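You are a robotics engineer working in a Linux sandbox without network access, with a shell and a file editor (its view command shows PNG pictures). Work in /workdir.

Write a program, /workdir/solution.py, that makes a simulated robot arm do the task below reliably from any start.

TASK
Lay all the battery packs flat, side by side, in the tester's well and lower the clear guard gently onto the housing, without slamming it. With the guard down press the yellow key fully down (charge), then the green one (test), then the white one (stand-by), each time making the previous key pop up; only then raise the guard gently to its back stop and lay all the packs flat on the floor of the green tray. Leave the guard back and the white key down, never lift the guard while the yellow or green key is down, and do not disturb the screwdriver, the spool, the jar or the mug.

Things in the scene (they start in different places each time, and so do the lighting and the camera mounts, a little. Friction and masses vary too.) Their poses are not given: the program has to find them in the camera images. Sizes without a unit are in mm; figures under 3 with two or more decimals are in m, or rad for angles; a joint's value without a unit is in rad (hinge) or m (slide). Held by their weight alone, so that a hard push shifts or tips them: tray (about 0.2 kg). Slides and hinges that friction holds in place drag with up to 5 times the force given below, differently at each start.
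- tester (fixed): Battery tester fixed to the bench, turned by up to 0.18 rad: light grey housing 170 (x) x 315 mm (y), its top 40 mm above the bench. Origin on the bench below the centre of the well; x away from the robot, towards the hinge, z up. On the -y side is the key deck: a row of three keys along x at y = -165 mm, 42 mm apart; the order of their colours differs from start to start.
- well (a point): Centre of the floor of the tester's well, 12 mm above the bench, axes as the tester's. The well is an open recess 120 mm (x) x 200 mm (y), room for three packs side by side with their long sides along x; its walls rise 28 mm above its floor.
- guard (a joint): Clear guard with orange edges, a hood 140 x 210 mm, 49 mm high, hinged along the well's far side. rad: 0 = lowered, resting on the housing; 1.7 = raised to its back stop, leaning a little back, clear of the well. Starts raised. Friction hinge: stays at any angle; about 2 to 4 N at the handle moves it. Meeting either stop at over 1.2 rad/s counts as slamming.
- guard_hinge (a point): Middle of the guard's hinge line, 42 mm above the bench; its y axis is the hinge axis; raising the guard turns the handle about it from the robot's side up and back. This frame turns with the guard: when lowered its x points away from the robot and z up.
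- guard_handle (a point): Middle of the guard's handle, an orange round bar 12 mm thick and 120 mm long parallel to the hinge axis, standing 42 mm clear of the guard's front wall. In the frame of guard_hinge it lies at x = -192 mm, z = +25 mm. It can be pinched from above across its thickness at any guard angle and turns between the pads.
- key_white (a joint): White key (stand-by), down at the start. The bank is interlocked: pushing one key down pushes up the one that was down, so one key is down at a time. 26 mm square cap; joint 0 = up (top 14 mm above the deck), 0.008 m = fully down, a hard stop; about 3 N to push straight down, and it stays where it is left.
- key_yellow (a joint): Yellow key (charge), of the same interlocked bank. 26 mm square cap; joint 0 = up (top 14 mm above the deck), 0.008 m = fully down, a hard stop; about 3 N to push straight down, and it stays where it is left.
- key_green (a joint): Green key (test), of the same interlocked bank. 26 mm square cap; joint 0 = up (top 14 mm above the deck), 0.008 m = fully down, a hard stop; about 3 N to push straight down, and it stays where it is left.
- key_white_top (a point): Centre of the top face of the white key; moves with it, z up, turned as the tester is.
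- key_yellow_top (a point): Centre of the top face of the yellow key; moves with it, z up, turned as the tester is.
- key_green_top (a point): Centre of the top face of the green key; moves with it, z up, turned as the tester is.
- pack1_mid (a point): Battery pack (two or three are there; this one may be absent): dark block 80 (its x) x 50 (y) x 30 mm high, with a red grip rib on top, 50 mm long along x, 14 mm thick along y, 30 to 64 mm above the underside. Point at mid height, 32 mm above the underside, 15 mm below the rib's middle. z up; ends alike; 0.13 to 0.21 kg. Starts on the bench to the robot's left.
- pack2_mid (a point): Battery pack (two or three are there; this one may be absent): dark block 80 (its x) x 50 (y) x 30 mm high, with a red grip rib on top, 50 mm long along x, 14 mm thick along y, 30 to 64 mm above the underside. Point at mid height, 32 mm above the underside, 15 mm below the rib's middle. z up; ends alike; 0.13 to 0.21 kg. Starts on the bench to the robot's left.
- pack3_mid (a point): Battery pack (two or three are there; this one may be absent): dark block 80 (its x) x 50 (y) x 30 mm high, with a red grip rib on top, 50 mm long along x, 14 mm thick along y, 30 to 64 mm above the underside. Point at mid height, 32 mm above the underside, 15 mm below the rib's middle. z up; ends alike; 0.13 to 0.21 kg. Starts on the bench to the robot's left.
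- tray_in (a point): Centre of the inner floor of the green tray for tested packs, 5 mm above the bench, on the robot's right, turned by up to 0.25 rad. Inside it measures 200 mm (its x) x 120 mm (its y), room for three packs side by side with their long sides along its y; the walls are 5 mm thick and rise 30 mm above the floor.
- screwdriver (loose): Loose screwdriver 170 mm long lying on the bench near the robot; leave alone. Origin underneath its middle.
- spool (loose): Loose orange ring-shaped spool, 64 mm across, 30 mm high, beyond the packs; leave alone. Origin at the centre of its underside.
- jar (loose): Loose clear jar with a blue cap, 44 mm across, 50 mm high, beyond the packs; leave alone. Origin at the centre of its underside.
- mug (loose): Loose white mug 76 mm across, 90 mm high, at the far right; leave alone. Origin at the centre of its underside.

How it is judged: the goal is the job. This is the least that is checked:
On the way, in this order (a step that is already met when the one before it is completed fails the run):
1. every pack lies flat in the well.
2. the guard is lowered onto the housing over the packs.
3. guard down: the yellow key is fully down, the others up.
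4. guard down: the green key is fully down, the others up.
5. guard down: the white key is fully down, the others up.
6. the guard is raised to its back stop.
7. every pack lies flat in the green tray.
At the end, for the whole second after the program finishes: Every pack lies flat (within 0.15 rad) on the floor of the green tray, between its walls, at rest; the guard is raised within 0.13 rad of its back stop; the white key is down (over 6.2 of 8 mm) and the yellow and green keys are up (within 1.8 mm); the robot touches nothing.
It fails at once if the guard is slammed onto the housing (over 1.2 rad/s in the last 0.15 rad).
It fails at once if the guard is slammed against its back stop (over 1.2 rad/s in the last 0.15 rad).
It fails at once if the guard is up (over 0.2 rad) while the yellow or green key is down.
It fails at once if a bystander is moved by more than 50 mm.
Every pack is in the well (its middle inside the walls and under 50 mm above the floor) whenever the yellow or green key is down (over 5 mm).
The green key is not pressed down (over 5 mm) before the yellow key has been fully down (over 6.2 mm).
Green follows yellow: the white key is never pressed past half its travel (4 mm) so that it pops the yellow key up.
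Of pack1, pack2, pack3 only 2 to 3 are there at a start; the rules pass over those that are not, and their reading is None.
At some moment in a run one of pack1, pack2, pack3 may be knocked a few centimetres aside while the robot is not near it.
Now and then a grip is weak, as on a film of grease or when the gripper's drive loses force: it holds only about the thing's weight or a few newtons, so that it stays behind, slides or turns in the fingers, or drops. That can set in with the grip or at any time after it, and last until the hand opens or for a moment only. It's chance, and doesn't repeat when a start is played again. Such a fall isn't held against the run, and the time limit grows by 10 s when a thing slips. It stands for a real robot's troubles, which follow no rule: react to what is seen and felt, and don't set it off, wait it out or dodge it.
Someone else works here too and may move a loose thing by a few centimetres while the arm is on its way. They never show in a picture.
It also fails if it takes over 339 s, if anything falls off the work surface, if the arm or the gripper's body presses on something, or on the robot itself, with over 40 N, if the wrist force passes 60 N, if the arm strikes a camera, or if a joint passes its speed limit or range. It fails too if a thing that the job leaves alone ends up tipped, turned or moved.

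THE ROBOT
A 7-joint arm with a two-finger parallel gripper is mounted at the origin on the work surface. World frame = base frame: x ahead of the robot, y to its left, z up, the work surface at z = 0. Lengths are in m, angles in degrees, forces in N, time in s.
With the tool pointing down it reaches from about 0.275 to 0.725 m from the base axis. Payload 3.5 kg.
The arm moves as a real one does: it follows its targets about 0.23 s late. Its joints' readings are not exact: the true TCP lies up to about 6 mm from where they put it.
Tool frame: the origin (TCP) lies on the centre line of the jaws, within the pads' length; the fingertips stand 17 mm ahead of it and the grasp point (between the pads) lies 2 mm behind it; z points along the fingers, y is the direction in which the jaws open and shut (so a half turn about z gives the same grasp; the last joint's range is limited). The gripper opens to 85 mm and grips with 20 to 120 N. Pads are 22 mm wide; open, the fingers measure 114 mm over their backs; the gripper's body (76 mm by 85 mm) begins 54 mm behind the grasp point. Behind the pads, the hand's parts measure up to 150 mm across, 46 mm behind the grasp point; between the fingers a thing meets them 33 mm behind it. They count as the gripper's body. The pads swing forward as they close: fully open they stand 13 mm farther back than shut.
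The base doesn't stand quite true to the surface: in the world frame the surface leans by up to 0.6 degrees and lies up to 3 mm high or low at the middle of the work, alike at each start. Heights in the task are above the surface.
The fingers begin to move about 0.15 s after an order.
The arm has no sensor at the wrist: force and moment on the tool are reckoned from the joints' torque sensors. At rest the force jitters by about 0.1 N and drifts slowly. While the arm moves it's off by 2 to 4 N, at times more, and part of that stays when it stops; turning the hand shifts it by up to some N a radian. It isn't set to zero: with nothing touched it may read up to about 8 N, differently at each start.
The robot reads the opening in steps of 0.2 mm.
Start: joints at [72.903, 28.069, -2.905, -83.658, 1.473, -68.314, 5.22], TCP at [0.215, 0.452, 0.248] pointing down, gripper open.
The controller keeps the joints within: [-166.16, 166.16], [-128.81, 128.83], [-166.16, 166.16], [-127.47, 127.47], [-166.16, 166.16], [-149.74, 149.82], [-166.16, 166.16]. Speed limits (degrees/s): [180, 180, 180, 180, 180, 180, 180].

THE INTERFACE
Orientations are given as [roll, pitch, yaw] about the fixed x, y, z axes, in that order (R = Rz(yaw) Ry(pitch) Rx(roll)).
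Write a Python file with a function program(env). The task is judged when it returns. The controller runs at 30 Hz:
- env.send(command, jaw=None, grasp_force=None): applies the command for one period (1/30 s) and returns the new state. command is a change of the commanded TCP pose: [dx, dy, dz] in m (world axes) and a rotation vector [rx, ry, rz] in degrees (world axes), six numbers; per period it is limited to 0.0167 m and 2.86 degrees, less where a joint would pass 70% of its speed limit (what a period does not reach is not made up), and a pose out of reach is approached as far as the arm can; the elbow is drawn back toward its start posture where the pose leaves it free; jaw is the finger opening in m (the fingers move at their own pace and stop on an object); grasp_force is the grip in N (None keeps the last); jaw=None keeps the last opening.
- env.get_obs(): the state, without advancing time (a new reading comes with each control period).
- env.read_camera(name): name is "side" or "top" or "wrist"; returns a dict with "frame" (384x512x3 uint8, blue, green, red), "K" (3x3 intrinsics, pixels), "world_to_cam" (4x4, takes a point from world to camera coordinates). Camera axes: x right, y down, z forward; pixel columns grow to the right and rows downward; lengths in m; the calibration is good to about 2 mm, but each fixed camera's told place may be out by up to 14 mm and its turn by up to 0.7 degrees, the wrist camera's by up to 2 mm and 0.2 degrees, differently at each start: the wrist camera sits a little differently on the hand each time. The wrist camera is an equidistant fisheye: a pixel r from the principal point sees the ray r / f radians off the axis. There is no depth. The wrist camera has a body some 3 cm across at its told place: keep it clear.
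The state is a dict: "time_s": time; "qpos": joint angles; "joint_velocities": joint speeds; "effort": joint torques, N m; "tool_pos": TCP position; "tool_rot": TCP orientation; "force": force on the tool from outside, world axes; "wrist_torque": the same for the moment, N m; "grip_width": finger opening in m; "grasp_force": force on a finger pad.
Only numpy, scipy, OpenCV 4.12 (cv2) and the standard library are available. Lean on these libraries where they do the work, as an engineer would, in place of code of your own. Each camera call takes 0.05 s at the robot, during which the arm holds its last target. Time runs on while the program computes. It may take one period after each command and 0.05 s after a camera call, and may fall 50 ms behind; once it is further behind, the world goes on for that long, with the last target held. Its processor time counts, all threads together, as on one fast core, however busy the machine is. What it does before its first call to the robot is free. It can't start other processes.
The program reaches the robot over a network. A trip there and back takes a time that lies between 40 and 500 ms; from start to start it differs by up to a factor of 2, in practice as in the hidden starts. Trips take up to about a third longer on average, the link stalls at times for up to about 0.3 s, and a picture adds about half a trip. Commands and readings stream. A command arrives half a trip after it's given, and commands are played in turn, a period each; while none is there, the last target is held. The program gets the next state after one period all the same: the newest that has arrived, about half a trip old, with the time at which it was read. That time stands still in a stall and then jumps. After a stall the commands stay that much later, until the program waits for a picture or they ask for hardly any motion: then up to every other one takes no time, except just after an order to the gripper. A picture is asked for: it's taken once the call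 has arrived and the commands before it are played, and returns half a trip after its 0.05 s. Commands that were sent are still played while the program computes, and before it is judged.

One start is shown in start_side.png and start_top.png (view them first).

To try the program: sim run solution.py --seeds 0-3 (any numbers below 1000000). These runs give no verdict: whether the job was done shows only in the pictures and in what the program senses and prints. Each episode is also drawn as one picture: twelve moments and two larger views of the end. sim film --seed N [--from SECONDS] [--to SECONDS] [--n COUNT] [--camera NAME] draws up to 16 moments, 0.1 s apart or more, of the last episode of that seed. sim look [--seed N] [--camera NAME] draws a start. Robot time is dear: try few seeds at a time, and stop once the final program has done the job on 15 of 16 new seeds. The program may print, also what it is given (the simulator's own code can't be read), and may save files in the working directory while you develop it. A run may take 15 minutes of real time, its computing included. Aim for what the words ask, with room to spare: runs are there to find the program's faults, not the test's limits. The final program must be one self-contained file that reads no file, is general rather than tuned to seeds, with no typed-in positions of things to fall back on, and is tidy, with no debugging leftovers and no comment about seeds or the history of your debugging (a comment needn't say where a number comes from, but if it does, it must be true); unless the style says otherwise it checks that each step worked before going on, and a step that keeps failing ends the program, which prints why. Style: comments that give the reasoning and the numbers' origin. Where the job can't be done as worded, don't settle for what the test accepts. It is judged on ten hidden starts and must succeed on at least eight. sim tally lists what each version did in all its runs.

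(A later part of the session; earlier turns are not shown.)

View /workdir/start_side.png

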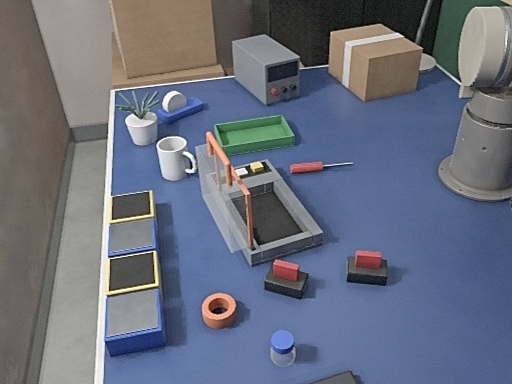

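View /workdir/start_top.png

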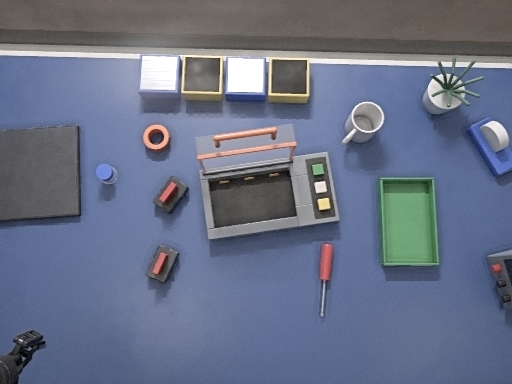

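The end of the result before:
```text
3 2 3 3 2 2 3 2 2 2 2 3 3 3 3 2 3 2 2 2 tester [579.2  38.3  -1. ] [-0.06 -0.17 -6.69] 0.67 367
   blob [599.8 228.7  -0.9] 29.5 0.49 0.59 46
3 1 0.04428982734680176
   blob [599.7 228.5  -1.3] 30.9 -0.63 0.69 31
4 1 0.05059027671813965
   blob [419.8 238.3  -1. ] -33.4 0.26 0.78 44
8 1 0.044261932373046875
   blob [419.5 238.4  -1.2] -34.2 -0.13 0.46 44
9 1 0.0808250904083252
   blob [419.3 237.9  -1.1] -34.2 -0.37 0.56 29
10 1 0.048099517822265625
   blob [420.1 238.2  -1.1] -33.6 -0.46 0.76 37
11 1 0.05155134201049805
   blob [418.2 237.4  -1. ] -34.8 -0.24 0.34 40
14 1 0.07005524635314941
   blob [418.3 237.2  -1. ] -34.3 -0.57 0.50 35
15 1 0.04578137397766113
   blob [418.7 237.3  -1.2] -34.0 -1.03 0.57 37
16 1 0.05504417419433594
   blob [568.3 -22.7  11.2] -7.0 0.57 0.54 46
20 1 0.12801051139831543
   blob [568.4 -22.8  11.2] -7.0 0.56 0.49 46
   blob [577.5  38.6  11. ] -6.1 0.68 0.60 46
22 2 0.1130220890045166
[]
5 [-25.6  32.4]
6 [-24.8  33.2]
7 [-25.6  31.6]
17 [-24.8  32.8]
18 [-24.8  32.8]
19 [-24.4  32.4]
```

```bash
cd /workdir; (time sim run dev/run.py --seeds 1,3,4) > data/out.txt 2>&1; cat data/out.txt
```

```text
seed 1: ran (249.32 s, 0.41 s of it while the program computed)
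  peaks (forces smoothed over 0.04 s; joint_speed as a share of its limit): {'wrist_N': 49.4, 'joint_speed': 0.27}; upsets: ['pack2 knocked at 38.9 s']
  printed:
    REC /workdir/data/run_81885.pkl
       resync [1.3 0.2 4.2] [  25.   32.  -17. -103.   12.  -33.    3.]
    tester [588.9  44.   -0.6] [ 0.03 -0.15 -0.82] 0.69 420
       blob [554.1 273.7  -0.7] 17.8 0.04 0.56 43
       blob [553.7 273.   -0.9] 18.2 -0.45 0.69 30
       second look True [-0.4 -0.6 -0.2]
       grip 0.0134 28.4
       in hand [1.2 0. ] g 27.8
       in hand [ 0.  -0.4] g 27.8
       put True -0.8
      20.9 s  laid a pack down: well
       blob [429.8 262.9  -0.9] 21.7 -0.33 0.58 43
       blob [456.6 392.6  -0.6] 13.8 0.20 0.65 33
       blob [429.5 262.4  -1. ] 22.0 -0.73 0.68 35
       blob [456.2 392.2  -0.8] 13.2 -0.18 0.53 42
       second look True [-0.3 -0.5 -0.1]
       grip 0.0136 25.9
       in hand [0.8 0.4] g 25.6
       rib_outline again [1.7 2.3 0. ] 41
       in hand [-0.4 -0.4] g 25.6
       put True -1.4
      37.5 s  laid a pack down: well
       blob [455.8 391.6  -0.6] 12.2 -0.05 0.39 44
       blob [455.6 391.5  -0.9] 12.4 -0.11 0.57 36
       second look True [-0.3 -0.1 -0.3]
       grip 0.0134 27.9
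       in hand [0.4 0. ] g 27.5
       rib_outline again [0. 0. 0.] 0
      48.6 s  something has moved at the well
       blob [573.9  76.7  11. ] 0.0 0.66 0.86 29
       blob [585.7 -16.5  11.3] -1.2 0.57 0.56 45
      50.8 s  putting the pack back: no room for it
       in hand [0. 0.] g 27.5
       put True 0.4
      60.3 s  laid a pack down: bench
       blob [573.3  75.6  11.3] -0.9 -0.14 0.35 34
       blob [585.4 -15.9  11.2] -0.8 0.27 0.34 44
       blob [572.6  75.6  11. ] -1.2 -0.24 0.50 29
       blob [585.8 -16.   11.2] -0.8 0.40 0.47 44
       second look True [-0.7  0.  -0.3]
       grip 0.0136 26.9
       in hand [1.2 0.4] g 26.3
       rib_outline again [-0.5 -0.5  0. ] 37
       in hand [0.8 0. ] g 26.3
       put True -0.8
      75.5 s  laid a pack down: well
       blob [456.2 393.1  -0.7] 11.8 -0.36 0.45 34
       blob [456.2 393.3  -0.7] 12.9 -0.13 0.62 44
       second look True [-0.1  0.3 -0. ]
       grip 0.0136 26.5
       in hand [0.4 0. ] g 26.0
       rib_outline again [2.  2.4 0. ] 39
       rib_outline again [-0.4 -0.   0. ] 40
       in hand [ 0.  -0.4] g 25.9
       put True -0.8
      92.3 s  laid a pack down: well
       blob [585.8 -16.5  11.1] -1.7 0.10 0.50 46
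       blob [587.1 108.3  11.3] -0.3 0.63 0.82 40
       blob [587.5  45.8  11.5] -1.0 1.32 0.83 46
      94.1 s  all 3 packs lie flat in the well
    deck [ 2.3 -2.2  0.3] 157
    {'yellow': 0.0, 'green': -0.042, 'white': 0.042} [ 0.49 -0.04  0.02] [-0.05  0.25  0.  ]
    keys {'yellow': 0.7, 'green': 1.2, 'white': 7.8}
    handle scan 1.65 0.96 [-1.3 -0.   0.7] 72 angle 1.643
    handle grip 0.0105 [-2.4 -0.4 -3.9]
    swing drag 7.8 give [2.49805246 0.05532136] True 0.008
    handle scan 0.03 0.92 [-1.   1.5 -3.8] 76 angle 0.010
     123.0 s  the guard is down
    deck [ 0.4  0.  -0.3] 163
    keys {'yellow': 0.5, 'green': 1.1, 'white': 7.7}
    press drag 3.0 True depth 8.2
    deck [-0.1 -0.   0. ] 162
    keys {'yellow': 7.5, 'green': 0.3, 'white': 0.7}
     136.6 s  the yellow key is down, the others are up
    press drag 3.0 True depth 8.4
    deck [-0.1 -0.   0.2] 161
    keys {'yellow': 0.6, 'green': 8.9, 'white': 0.3}
     146.0 s  the green key is down, the others are up
    press drag 3.0 True depth 8.8
    deck [ 0.1 -0.  -0.3] 163
    keys {'yellow': 0.5, 'green': 1.1, 'white': 7.6}
     156.7 s  the white key is down, the others are up
    handle scan 0.02 0.96 [-0.9  1.3 -1.5] 76 angle 0.012
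    handle grip 0.0108 [-4.6  0.2  4.7]
     167.4 s  the handle has slipped, or the guard binds: letting go
    0.01079 [-33.71069147   6.54979388  17.88746511]
    handle scan 0.83 1.00 [-1.2  0.3  2.8] 40 angle 0.833
    handle scan 0.83 1.00 [-0.9  0.9  1.6] 50 angle 0.831
    handle grip 0.0108 [-8.4  1.9  9.4]
    swing drag 9.0 give [1.32416231 0.        ] True 1.698
    handle scan 1.70 1.00 [-0.5  0.   1.3] 67 angle 1.696
     184.4 s  the guard is at its back stop
    tray [ 466.6 -345.6   -3. ] [ 0.03 -0.05  9.1 ] 0.93 168
       blob [587.3 108.1  11.2] -0.8 0.58 0.77 45
       blob [586.8  46.1  11. ] -1.2 0.30 0.84 36
       blob [585.4 -17.3  11.4] -1.5 0.09 0.43 34
       blob [586.9 108.   10.9] -0.8 0.37 0.73 45
       blob [584.7 -17.3  11. ] -1.3 -0.38 0.39 35
       blob [586.5  45.4  10.9] -1.3 -0.36 0.77 41
       second look True [-0.7 -0.  -0.4]
       grip 0.0134 26.9
       in hand [1.6 0. ] g 26.2
       tray_outline again [-0.5 -0.3 -0. ] 98
       in hand [ 1.6 -1.2] g 26.2
       put True 1.7
     207.2 s  laid a pack down: tray
       blob [587.  108.8  11.1] -0.6 0.41 0.79 34
       blob [587.   45.4  11.3] -1.3 -0.09 0.47 34
       blob [586.6 108.   11.3] -1.4 -0.29 0.95 41
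       blob [586.   45.4  10.9] -1.0 -0.48 0.41 30
       second look True [-1.  -0.  -0.4]
       grip 0.0134 27.4
       in hand [1.6 0.4] g 26.9
       rib_outline again [ 1.6 -0.2  0. ] 38
       tray_outline again [-0.7 -0.  -0. ] 84
       in hand [0.8 0. ] g 26.9
       put True 1.1
     226.6 s  laid a pack down: tray
       blob [586.7 108.2  11.5] -1.5 0.18 0.34 44
       blob [586.3 108.2  11.4] -1.0 0.24 0.50 41
       second look True [-0.3  0.  -0.1]
       grip 0.0134 27.3
       in hand [1.6 0. ] g 26.8
       rib_outline again [ 1.8 -0.9  0. ] 43
       rib_outline again [ 2.2 -0.6  0. ] 42
       tray_outline again [-0.6  0.2 -0. ] 86
       in hand [ 1.2 -0.4] g 26.7
       put True 1.4
     246.0 s  laid a pack down: tray
    tray [ 466.3 -345.6   -3. ] [-0.   -0.07  9.21] 0.53 168
       blob [ 406.5 -351.6    2. ] -81.3 0.44 0.64 38
       blob [ 531.1 -332.6    2.1] -80.7 0.05 0.32 45
       blob [ 469.  -344.3    1.9] -80.8 0.30 0.59 43
     247.8 s  all 3 packs lie flat in the tray
     247.8 s  done
seed 3: ran (163.74 s, 0.35 s of it while the program computed)
  peaks (forces smoothed over 0.04 s; joint_speed as a share of its limit): {'wrist_N': 35.49, 'joint_speed': 0.32}; upsets: ['pack1 was moved 25 mm at 1.4 s', 'pack3 knocked at 45.2 s']
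  printed:
    REC /workdir/data/run_99447.pkl
       resync [1.3 0.2 4.2] [  16.   30.  -16. -105.   14.  -33.  -10.]
    tester [563.3  17.   -0. ] [0.01 0.08 1.22] 0.71 334
       blob [ 5.836e+02  2.403e+02 -1.000e-01] -20.5 0.11 0.38 44
       blob [582.9 240.   -0.6] -17.8 -0.88 0.78 26
       second look True [-0.7 -0.3 -0.5]
       grip 0.0136 26.6
       in hand [0.4 0. ] g 26.5
       in hand [0.  0.8] g 26.5
       put True -2.1
      23.4 s  laid a pack down: well
       blob [4.017e+02 2.932e+02 3.000e-01] -1.9 1.07 0.48 28
       blob [ 4.009e+02  2.928e+02 -4.000e-01] -0.5 0.05 0.85 38
       second look True [-0.7 -0.4 -0.7]
       grip 0.0134 28.9
       in hand [0.4 0. ] g 28.0
       rib_outline again [ 1.1  1.  -0. ] 46
       in hand [-0.8  0.4] g 28.0
       put True -0.8
      40.0 s  laid a pack down: well
       blob [561.8 -44.9  11.8] 1.9 0.56 0.66 45
       blob [560.9  17.1  12. ] 2.3 0.85 0.67 44
      41.5 s  all 2 packs lie flat in the well
    deck [-0.3 -1.6  1.4] 176
    {'yellow': 0.0, 'green': -0.042, 'white': 0.042} [ 0.49 -0.13  0.01] [-0.05  0.24  0.  ]
    keys {'yellow': 1.1, 'green': 1.4, 'white': 8.0}
    handle scan 1.66 1.00 [-1.8  1.2 -0. ] 77 angle 1.651
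    handle grip 0.0105 [-2.2  0.2 -1.5]
    swing drag 6.9 give [1.30647715 0.22658076] True 0.002
    handle scan 0.00 1.00 [-0.2  1.5  0. ] 75 angle -0.000
      70.1 s  the guard is down
    deck [ 0.2 -0.  -0.2] 159
    keys {'yellow': 0.9, 'green': 0.9, 'white': 7.8}
    press drag 3.0 True depth 10.1
    deck [-0.1  0.   0.2] 159
    keys {'yellow': 7.7, 'green': 1.4, 'white': 1.1}
      84.2 s  the yellow key is down, the others are up
    press drag 3.0 True depth 10.6
    deck [ 0.1  0.1 -0.4] 160
    keys {'yellow': 0.9, 'green': 9.1, 'white': 0.4}
      93.5 s  the green key is down, the others are up
    press drag 3.0 True depth 10.1
    deck [-0.  -0.1  0.3] 159
    keys {'yellow': 1.1, 'green': 1.5, 'white': 7.9}
     103.7 s  the white key is down, the others are up
    handle scan 0.00 1.00 [-0.4  1.4  0.1] 76 angle 0.000
    handle grip 0.0108 [-4.1  0.9  4.4]
    swing drag 9.1 give [2.70053118 0.34248577] True 1.686
    handle scan 1.69 1.00 [ 0.6  1.1 -0.6] 72 angle 1.694
     122.8 s  the guard is at its back stop
    tray [ 486.5 -373.7   -2.7] [-0.01 -0.02 -6.01] 0.94 168
       blob [550.4 -18.5  12.1] -0.9 0.97 0.68 30
       blob [558.6  34.2  11.6] -4.3 0.37 0.63 43
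       blob [549.5 -19.2  11.3] 0.0 -0.88 0.63 28
       blob [558.2  34.4  11.7] -5.2 0.27 0.65 37
       second look True [-0.9 -0.6 -0.8]
       grip 0.0134 28.8
       in hand [ 0.8 -0.4] g 28.1
       tray_outline again [ 0.5 -0.3  0. ] 89
       in hand [-0.8 -1.2] g 28.0
       put True 1.5
     144.3 s  laid a pack down: tray
       blob [558.5  34.7  12.3] -4.5 0.47 0.42 45
       blob [558.2  34.3  11.8] -3.5 -0.16 0.82 35
       second look True [-0.3 -0.4 -0.5]
       grip 0.0134 29.9
       in hand [ 0.4 -0.4] g 29.3
       rib_outline again [ 0.5 -0.1  0. ] 37
       tray_outline again [-0.2 -0.2 -0. ] 85
       in hand [ 1.2 -0.8] g 31.4
       put True 6.6
     160.7 s  laid a pack down: tray
    tray [ 486.6 -373.8   -2.7] [ 0.01 -0.01 -6.04] 0.68 168
       blob [ 425.8 -363.3    2.5] 83.4 0.08 0.45 44
       blob [ 488.5 -371.     2.7] 83.3 0.94 0.46 39
     162.3 s  all 2 packs lie flat in the tray
     162.3 s  done
seed 4: ran (243.36 s, 0.27 s of it while the program computed)
  peaks (forces smoothed over 0.04 s; joint_speed as a share of its limit): {'wrist_N': 40.5, 'joint_speed': 0.29}
  printed:
    REC /workdir/data/run_7971.pkl
       resync [1.3 0.2 4.2] [  23.   30.  -18. -106.   13.  -32.    1.]
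    tester [573.7  21.6  -2.3] [ 0.04 -0.13 -1.74] 0.75 408
       blob [426.1 238.7  -2.6] -8.5 -0.18 0.51 37
       blob [478.8 379.8  -2.7] 4.8 -0.26 0.36 45
       blob [426.  238.7  -2.6] -7.0 -0.40 0.92 32
       blob [478.2 379.3  -2.7] 4.6 -0.06 0.51 45
       second look True [-0. -0. -0.]
       grip 0.0136 29.6
       in hand [-4.4  0. ] g 28.3
      12.5 s  putting the pack back: it has slipped in the fingers
       put True 0.3
      27.8 s  laid a pack down: bench
       blob [427.1 239.7  -2.3] -7.5 0.62 0.52 46
       blob [479.7 379.9  -2.7] 5.2 -0.24 0.38 45
       blob [426.9 239.6  -2.5] -8.2 -0.00 0.68 31
       blob [478.9 380.   -2.4] 5.1 0.06 0.76 45
       blob [427.  238.5  -2.7] -8.4 -0.18 0.50 31
       blob [478.4 379.6  -2.6] 4.7 -0.12 0.50 43
       blob [426.3 238.9  -2.7] -5.9 -0.35 1.18 30
       blob [478.1 379.2  -2.5] 4.6 -0.04 0.52 44
       second look True [-0.7  0.4  0. ]
       grip 0.0136 29.0
       in hand [-3.6 -0.4] g 27.4
      38.3 s  putting the pack back: it has slipped in the fingers
       put True 0.2
      53.0 s  laid a pack down: bench
       blob [427.9 239.9  -2.4] -6.1 0.61 0.60 46
       blob [479.6 379.9  -2.6] 4.8 -0.25 0.37 45
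       blob [427.7 239.7  -2.6] -7.1 0.03 0.63 32
       blob [478.9 379.9  -2.4] 5.4 -0.02 0.74 44
       blob [427.5 238.9  -2.6] -6.6 -0.25 0.36 33
       blob [478.7 379.7  -2.6] 4.8 -0.09 0.47 41
       blob [426.8 239.   -2.7] -5.2 -0.35 0.93 30
       blob [478.  379.2  -2.6] 4.6 -0.05 0.48 46
       second look True [-0.7  0.1 -0.1]
       grip 0.0136 28.6
       in hand [-2.  0.] g 27.1
       in hand [-5.6  0. ] g 27.1
       put True -0.9
      86.1 s  laid a pack down: well
       blob [569.8 -40.8   9.5] -0.8 0.01 0.62 42
       blob [570.1 -39.9   9.4] -2.9 -0.22 0.45 43
       blob [477.8 377.5  -2.5] 5.4 -0.31 0.48 31
       blob [477.7 377.6  -2.8] 6.4 -0.58 0.90 27
       second look True [-0.1  0.1 -0.3]
       grip 0.0136 28.2
       in hand [0.4 0. ] g 25.3
       rib_outline again [-0.4  0.   0. ] 37
       in hand [0.  0.4] g 25.3
       put False -4.4
     111.2 s  laid a pack down: well
       blob [569.2 -39.8   9.5] -1.8 -0.08 0.45 44
       blob [571.5  22.3   9.7] -1.2 0.68 0.59 41
     112.9 s  all 2 packs lie flat in the well
    deck [-1.2 -1.4  0.1] 179
    {'yellow': -0.042, 'green': 0.042, 'white': 0.0} [-0.09 -0.    0.53] [ 0.25 -0.   -0.06]
    keys {'yellow': 0.8, 'green': 0.5, 'white': 7.8}
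    handle scan 1.62 0.88 [-2.  -0.2  0.6] 57 angle 1.609
    handle grip 0.0106 [-3.  -0.4  0. ]
    swing drag 9.2 give [0.82153152 0.00090024] True 0.010
    handle scan 0.06 0.92 [-1.1  1.4 -9.7] 76 angle 0.010
     142.5 s  the guard is down
    deck [ 0.5 -0.  -0.2] 163
    keys {'yellow': 0.7, 'green': 0.5, 'white': 7.7}
    press drag 3.1 True depth 6.6
    deck [-0.2  0.1  0. ] 160
    keys {'yellow': 8.5, 'green': 0.5, 'white': 0.5}
     153.2 s  the yellow key is down, the others are up
    press drag 3.8 True depth 6.8
    deck [-0.1 -0.1 -0. ] 161
    keys {'yellow': 0.8, 'green': 8.3, 'white': 0.3}
     162.9 s  the green key is down, the others are up
    press drag 3.0 True depth 6.7
    deck [ 0.2 -0.  -0. ] 162
    keys {'yellow': 0.6, 'green': 0.6, 'white': 7.7}
     171.7 s  the white key is down, the others are up
    handle scan 0.05 0.96 [-1.3  1.2 -7.7] 75 angle 0.010
    handle grip 0.0108 [-2.4  0.6  4.1]
     182.1 s  the handle has slipped, or the guard binds: letting go
    0.01079 [-30.33510773   8.139523    21.85705361]
    handle scan 0.87 1.00 [-5.1  1.1  2.9] 44 angle 0.856
    handle scan 0.86 1.00 [-2.6  0.7 -0.2] 68 angle 0.848
    handle grip 0.0108 [-0.8  1.   1.9]
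    swing drag 8.5 give [1.0084287  0.00834932] True 1.708
    handle scan 1.71 1.00 [-1.7  0.1  0.9] 53 angle 1.700
     199.5 s  the guard is at its back stop
    tray [ 503.6 -371.8   -5.2] [ 0.04 -0.05  0.56] 0.90 168
       blob [570.8  22.3   9.4] -1.5 -0.62 0.49 38
       blob [569.2 -40.9   9.5] -1.4 0.09 0.38 34
       blob [567.7 -40.9   9.3] -1.0 -0.42 0.84 31
       blob [569.6  21.9   9.4] -2.1 -0.95 0.90 32
       second look True [-1.6  0.  -0.2]
       grip 0.0136 27.7
       in hand [2.4 0.4] g 27.1
       tray_outline again [0.1 0.  0. ] 98
       in hand [ 2.  -1.2] g 27.1
       put True 2.1
     221.3 s  laid a pack down: tray
       blob [571.3  21.5   9.4] -2.2 -0.27 0.42 28
       blob [569.6  21.7   9.3] -1.1 -0.46 0.80 30
       second look True [-1.8  0.2 -0.1]
       grip 0.0136 27.7
       in hand [2. 0.] g 27.2
       rib_outline again [-0.3 -1.6 -0. ] 39
       tray_outline again [-0.3  0.1 -0. ] 81
       in hand [ 1.6 -0.8] g 27.2
       put True 1.9
     240.2 s  laid a pack down: tray
    tray [ 503.5 -371.7   -5.5] [ 0.   -0.04  0.55] 0.63 165
       blob [ 4.418e+02 -3.699e+02 -4.000e-01] 90.1 0.07 0.51 46
       blob [ 5.047e+02 -3.697e+02 -3.000e-01] -90.1 0.50 0.29 46
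     241.9 s  all 2 packs lie flat in the tray
     241.9 s  done
seed 1 drawn, picture: /workdir/pics/film_53_1.png
seed 3 drawn, picture: /workdir/pics/film_53_3.png
seed 4 drawn, picture: /workdir/pics/film_53_4.png
3 run

real	9m59.948s
user	0m0.032s
sys	0m0.025s
```

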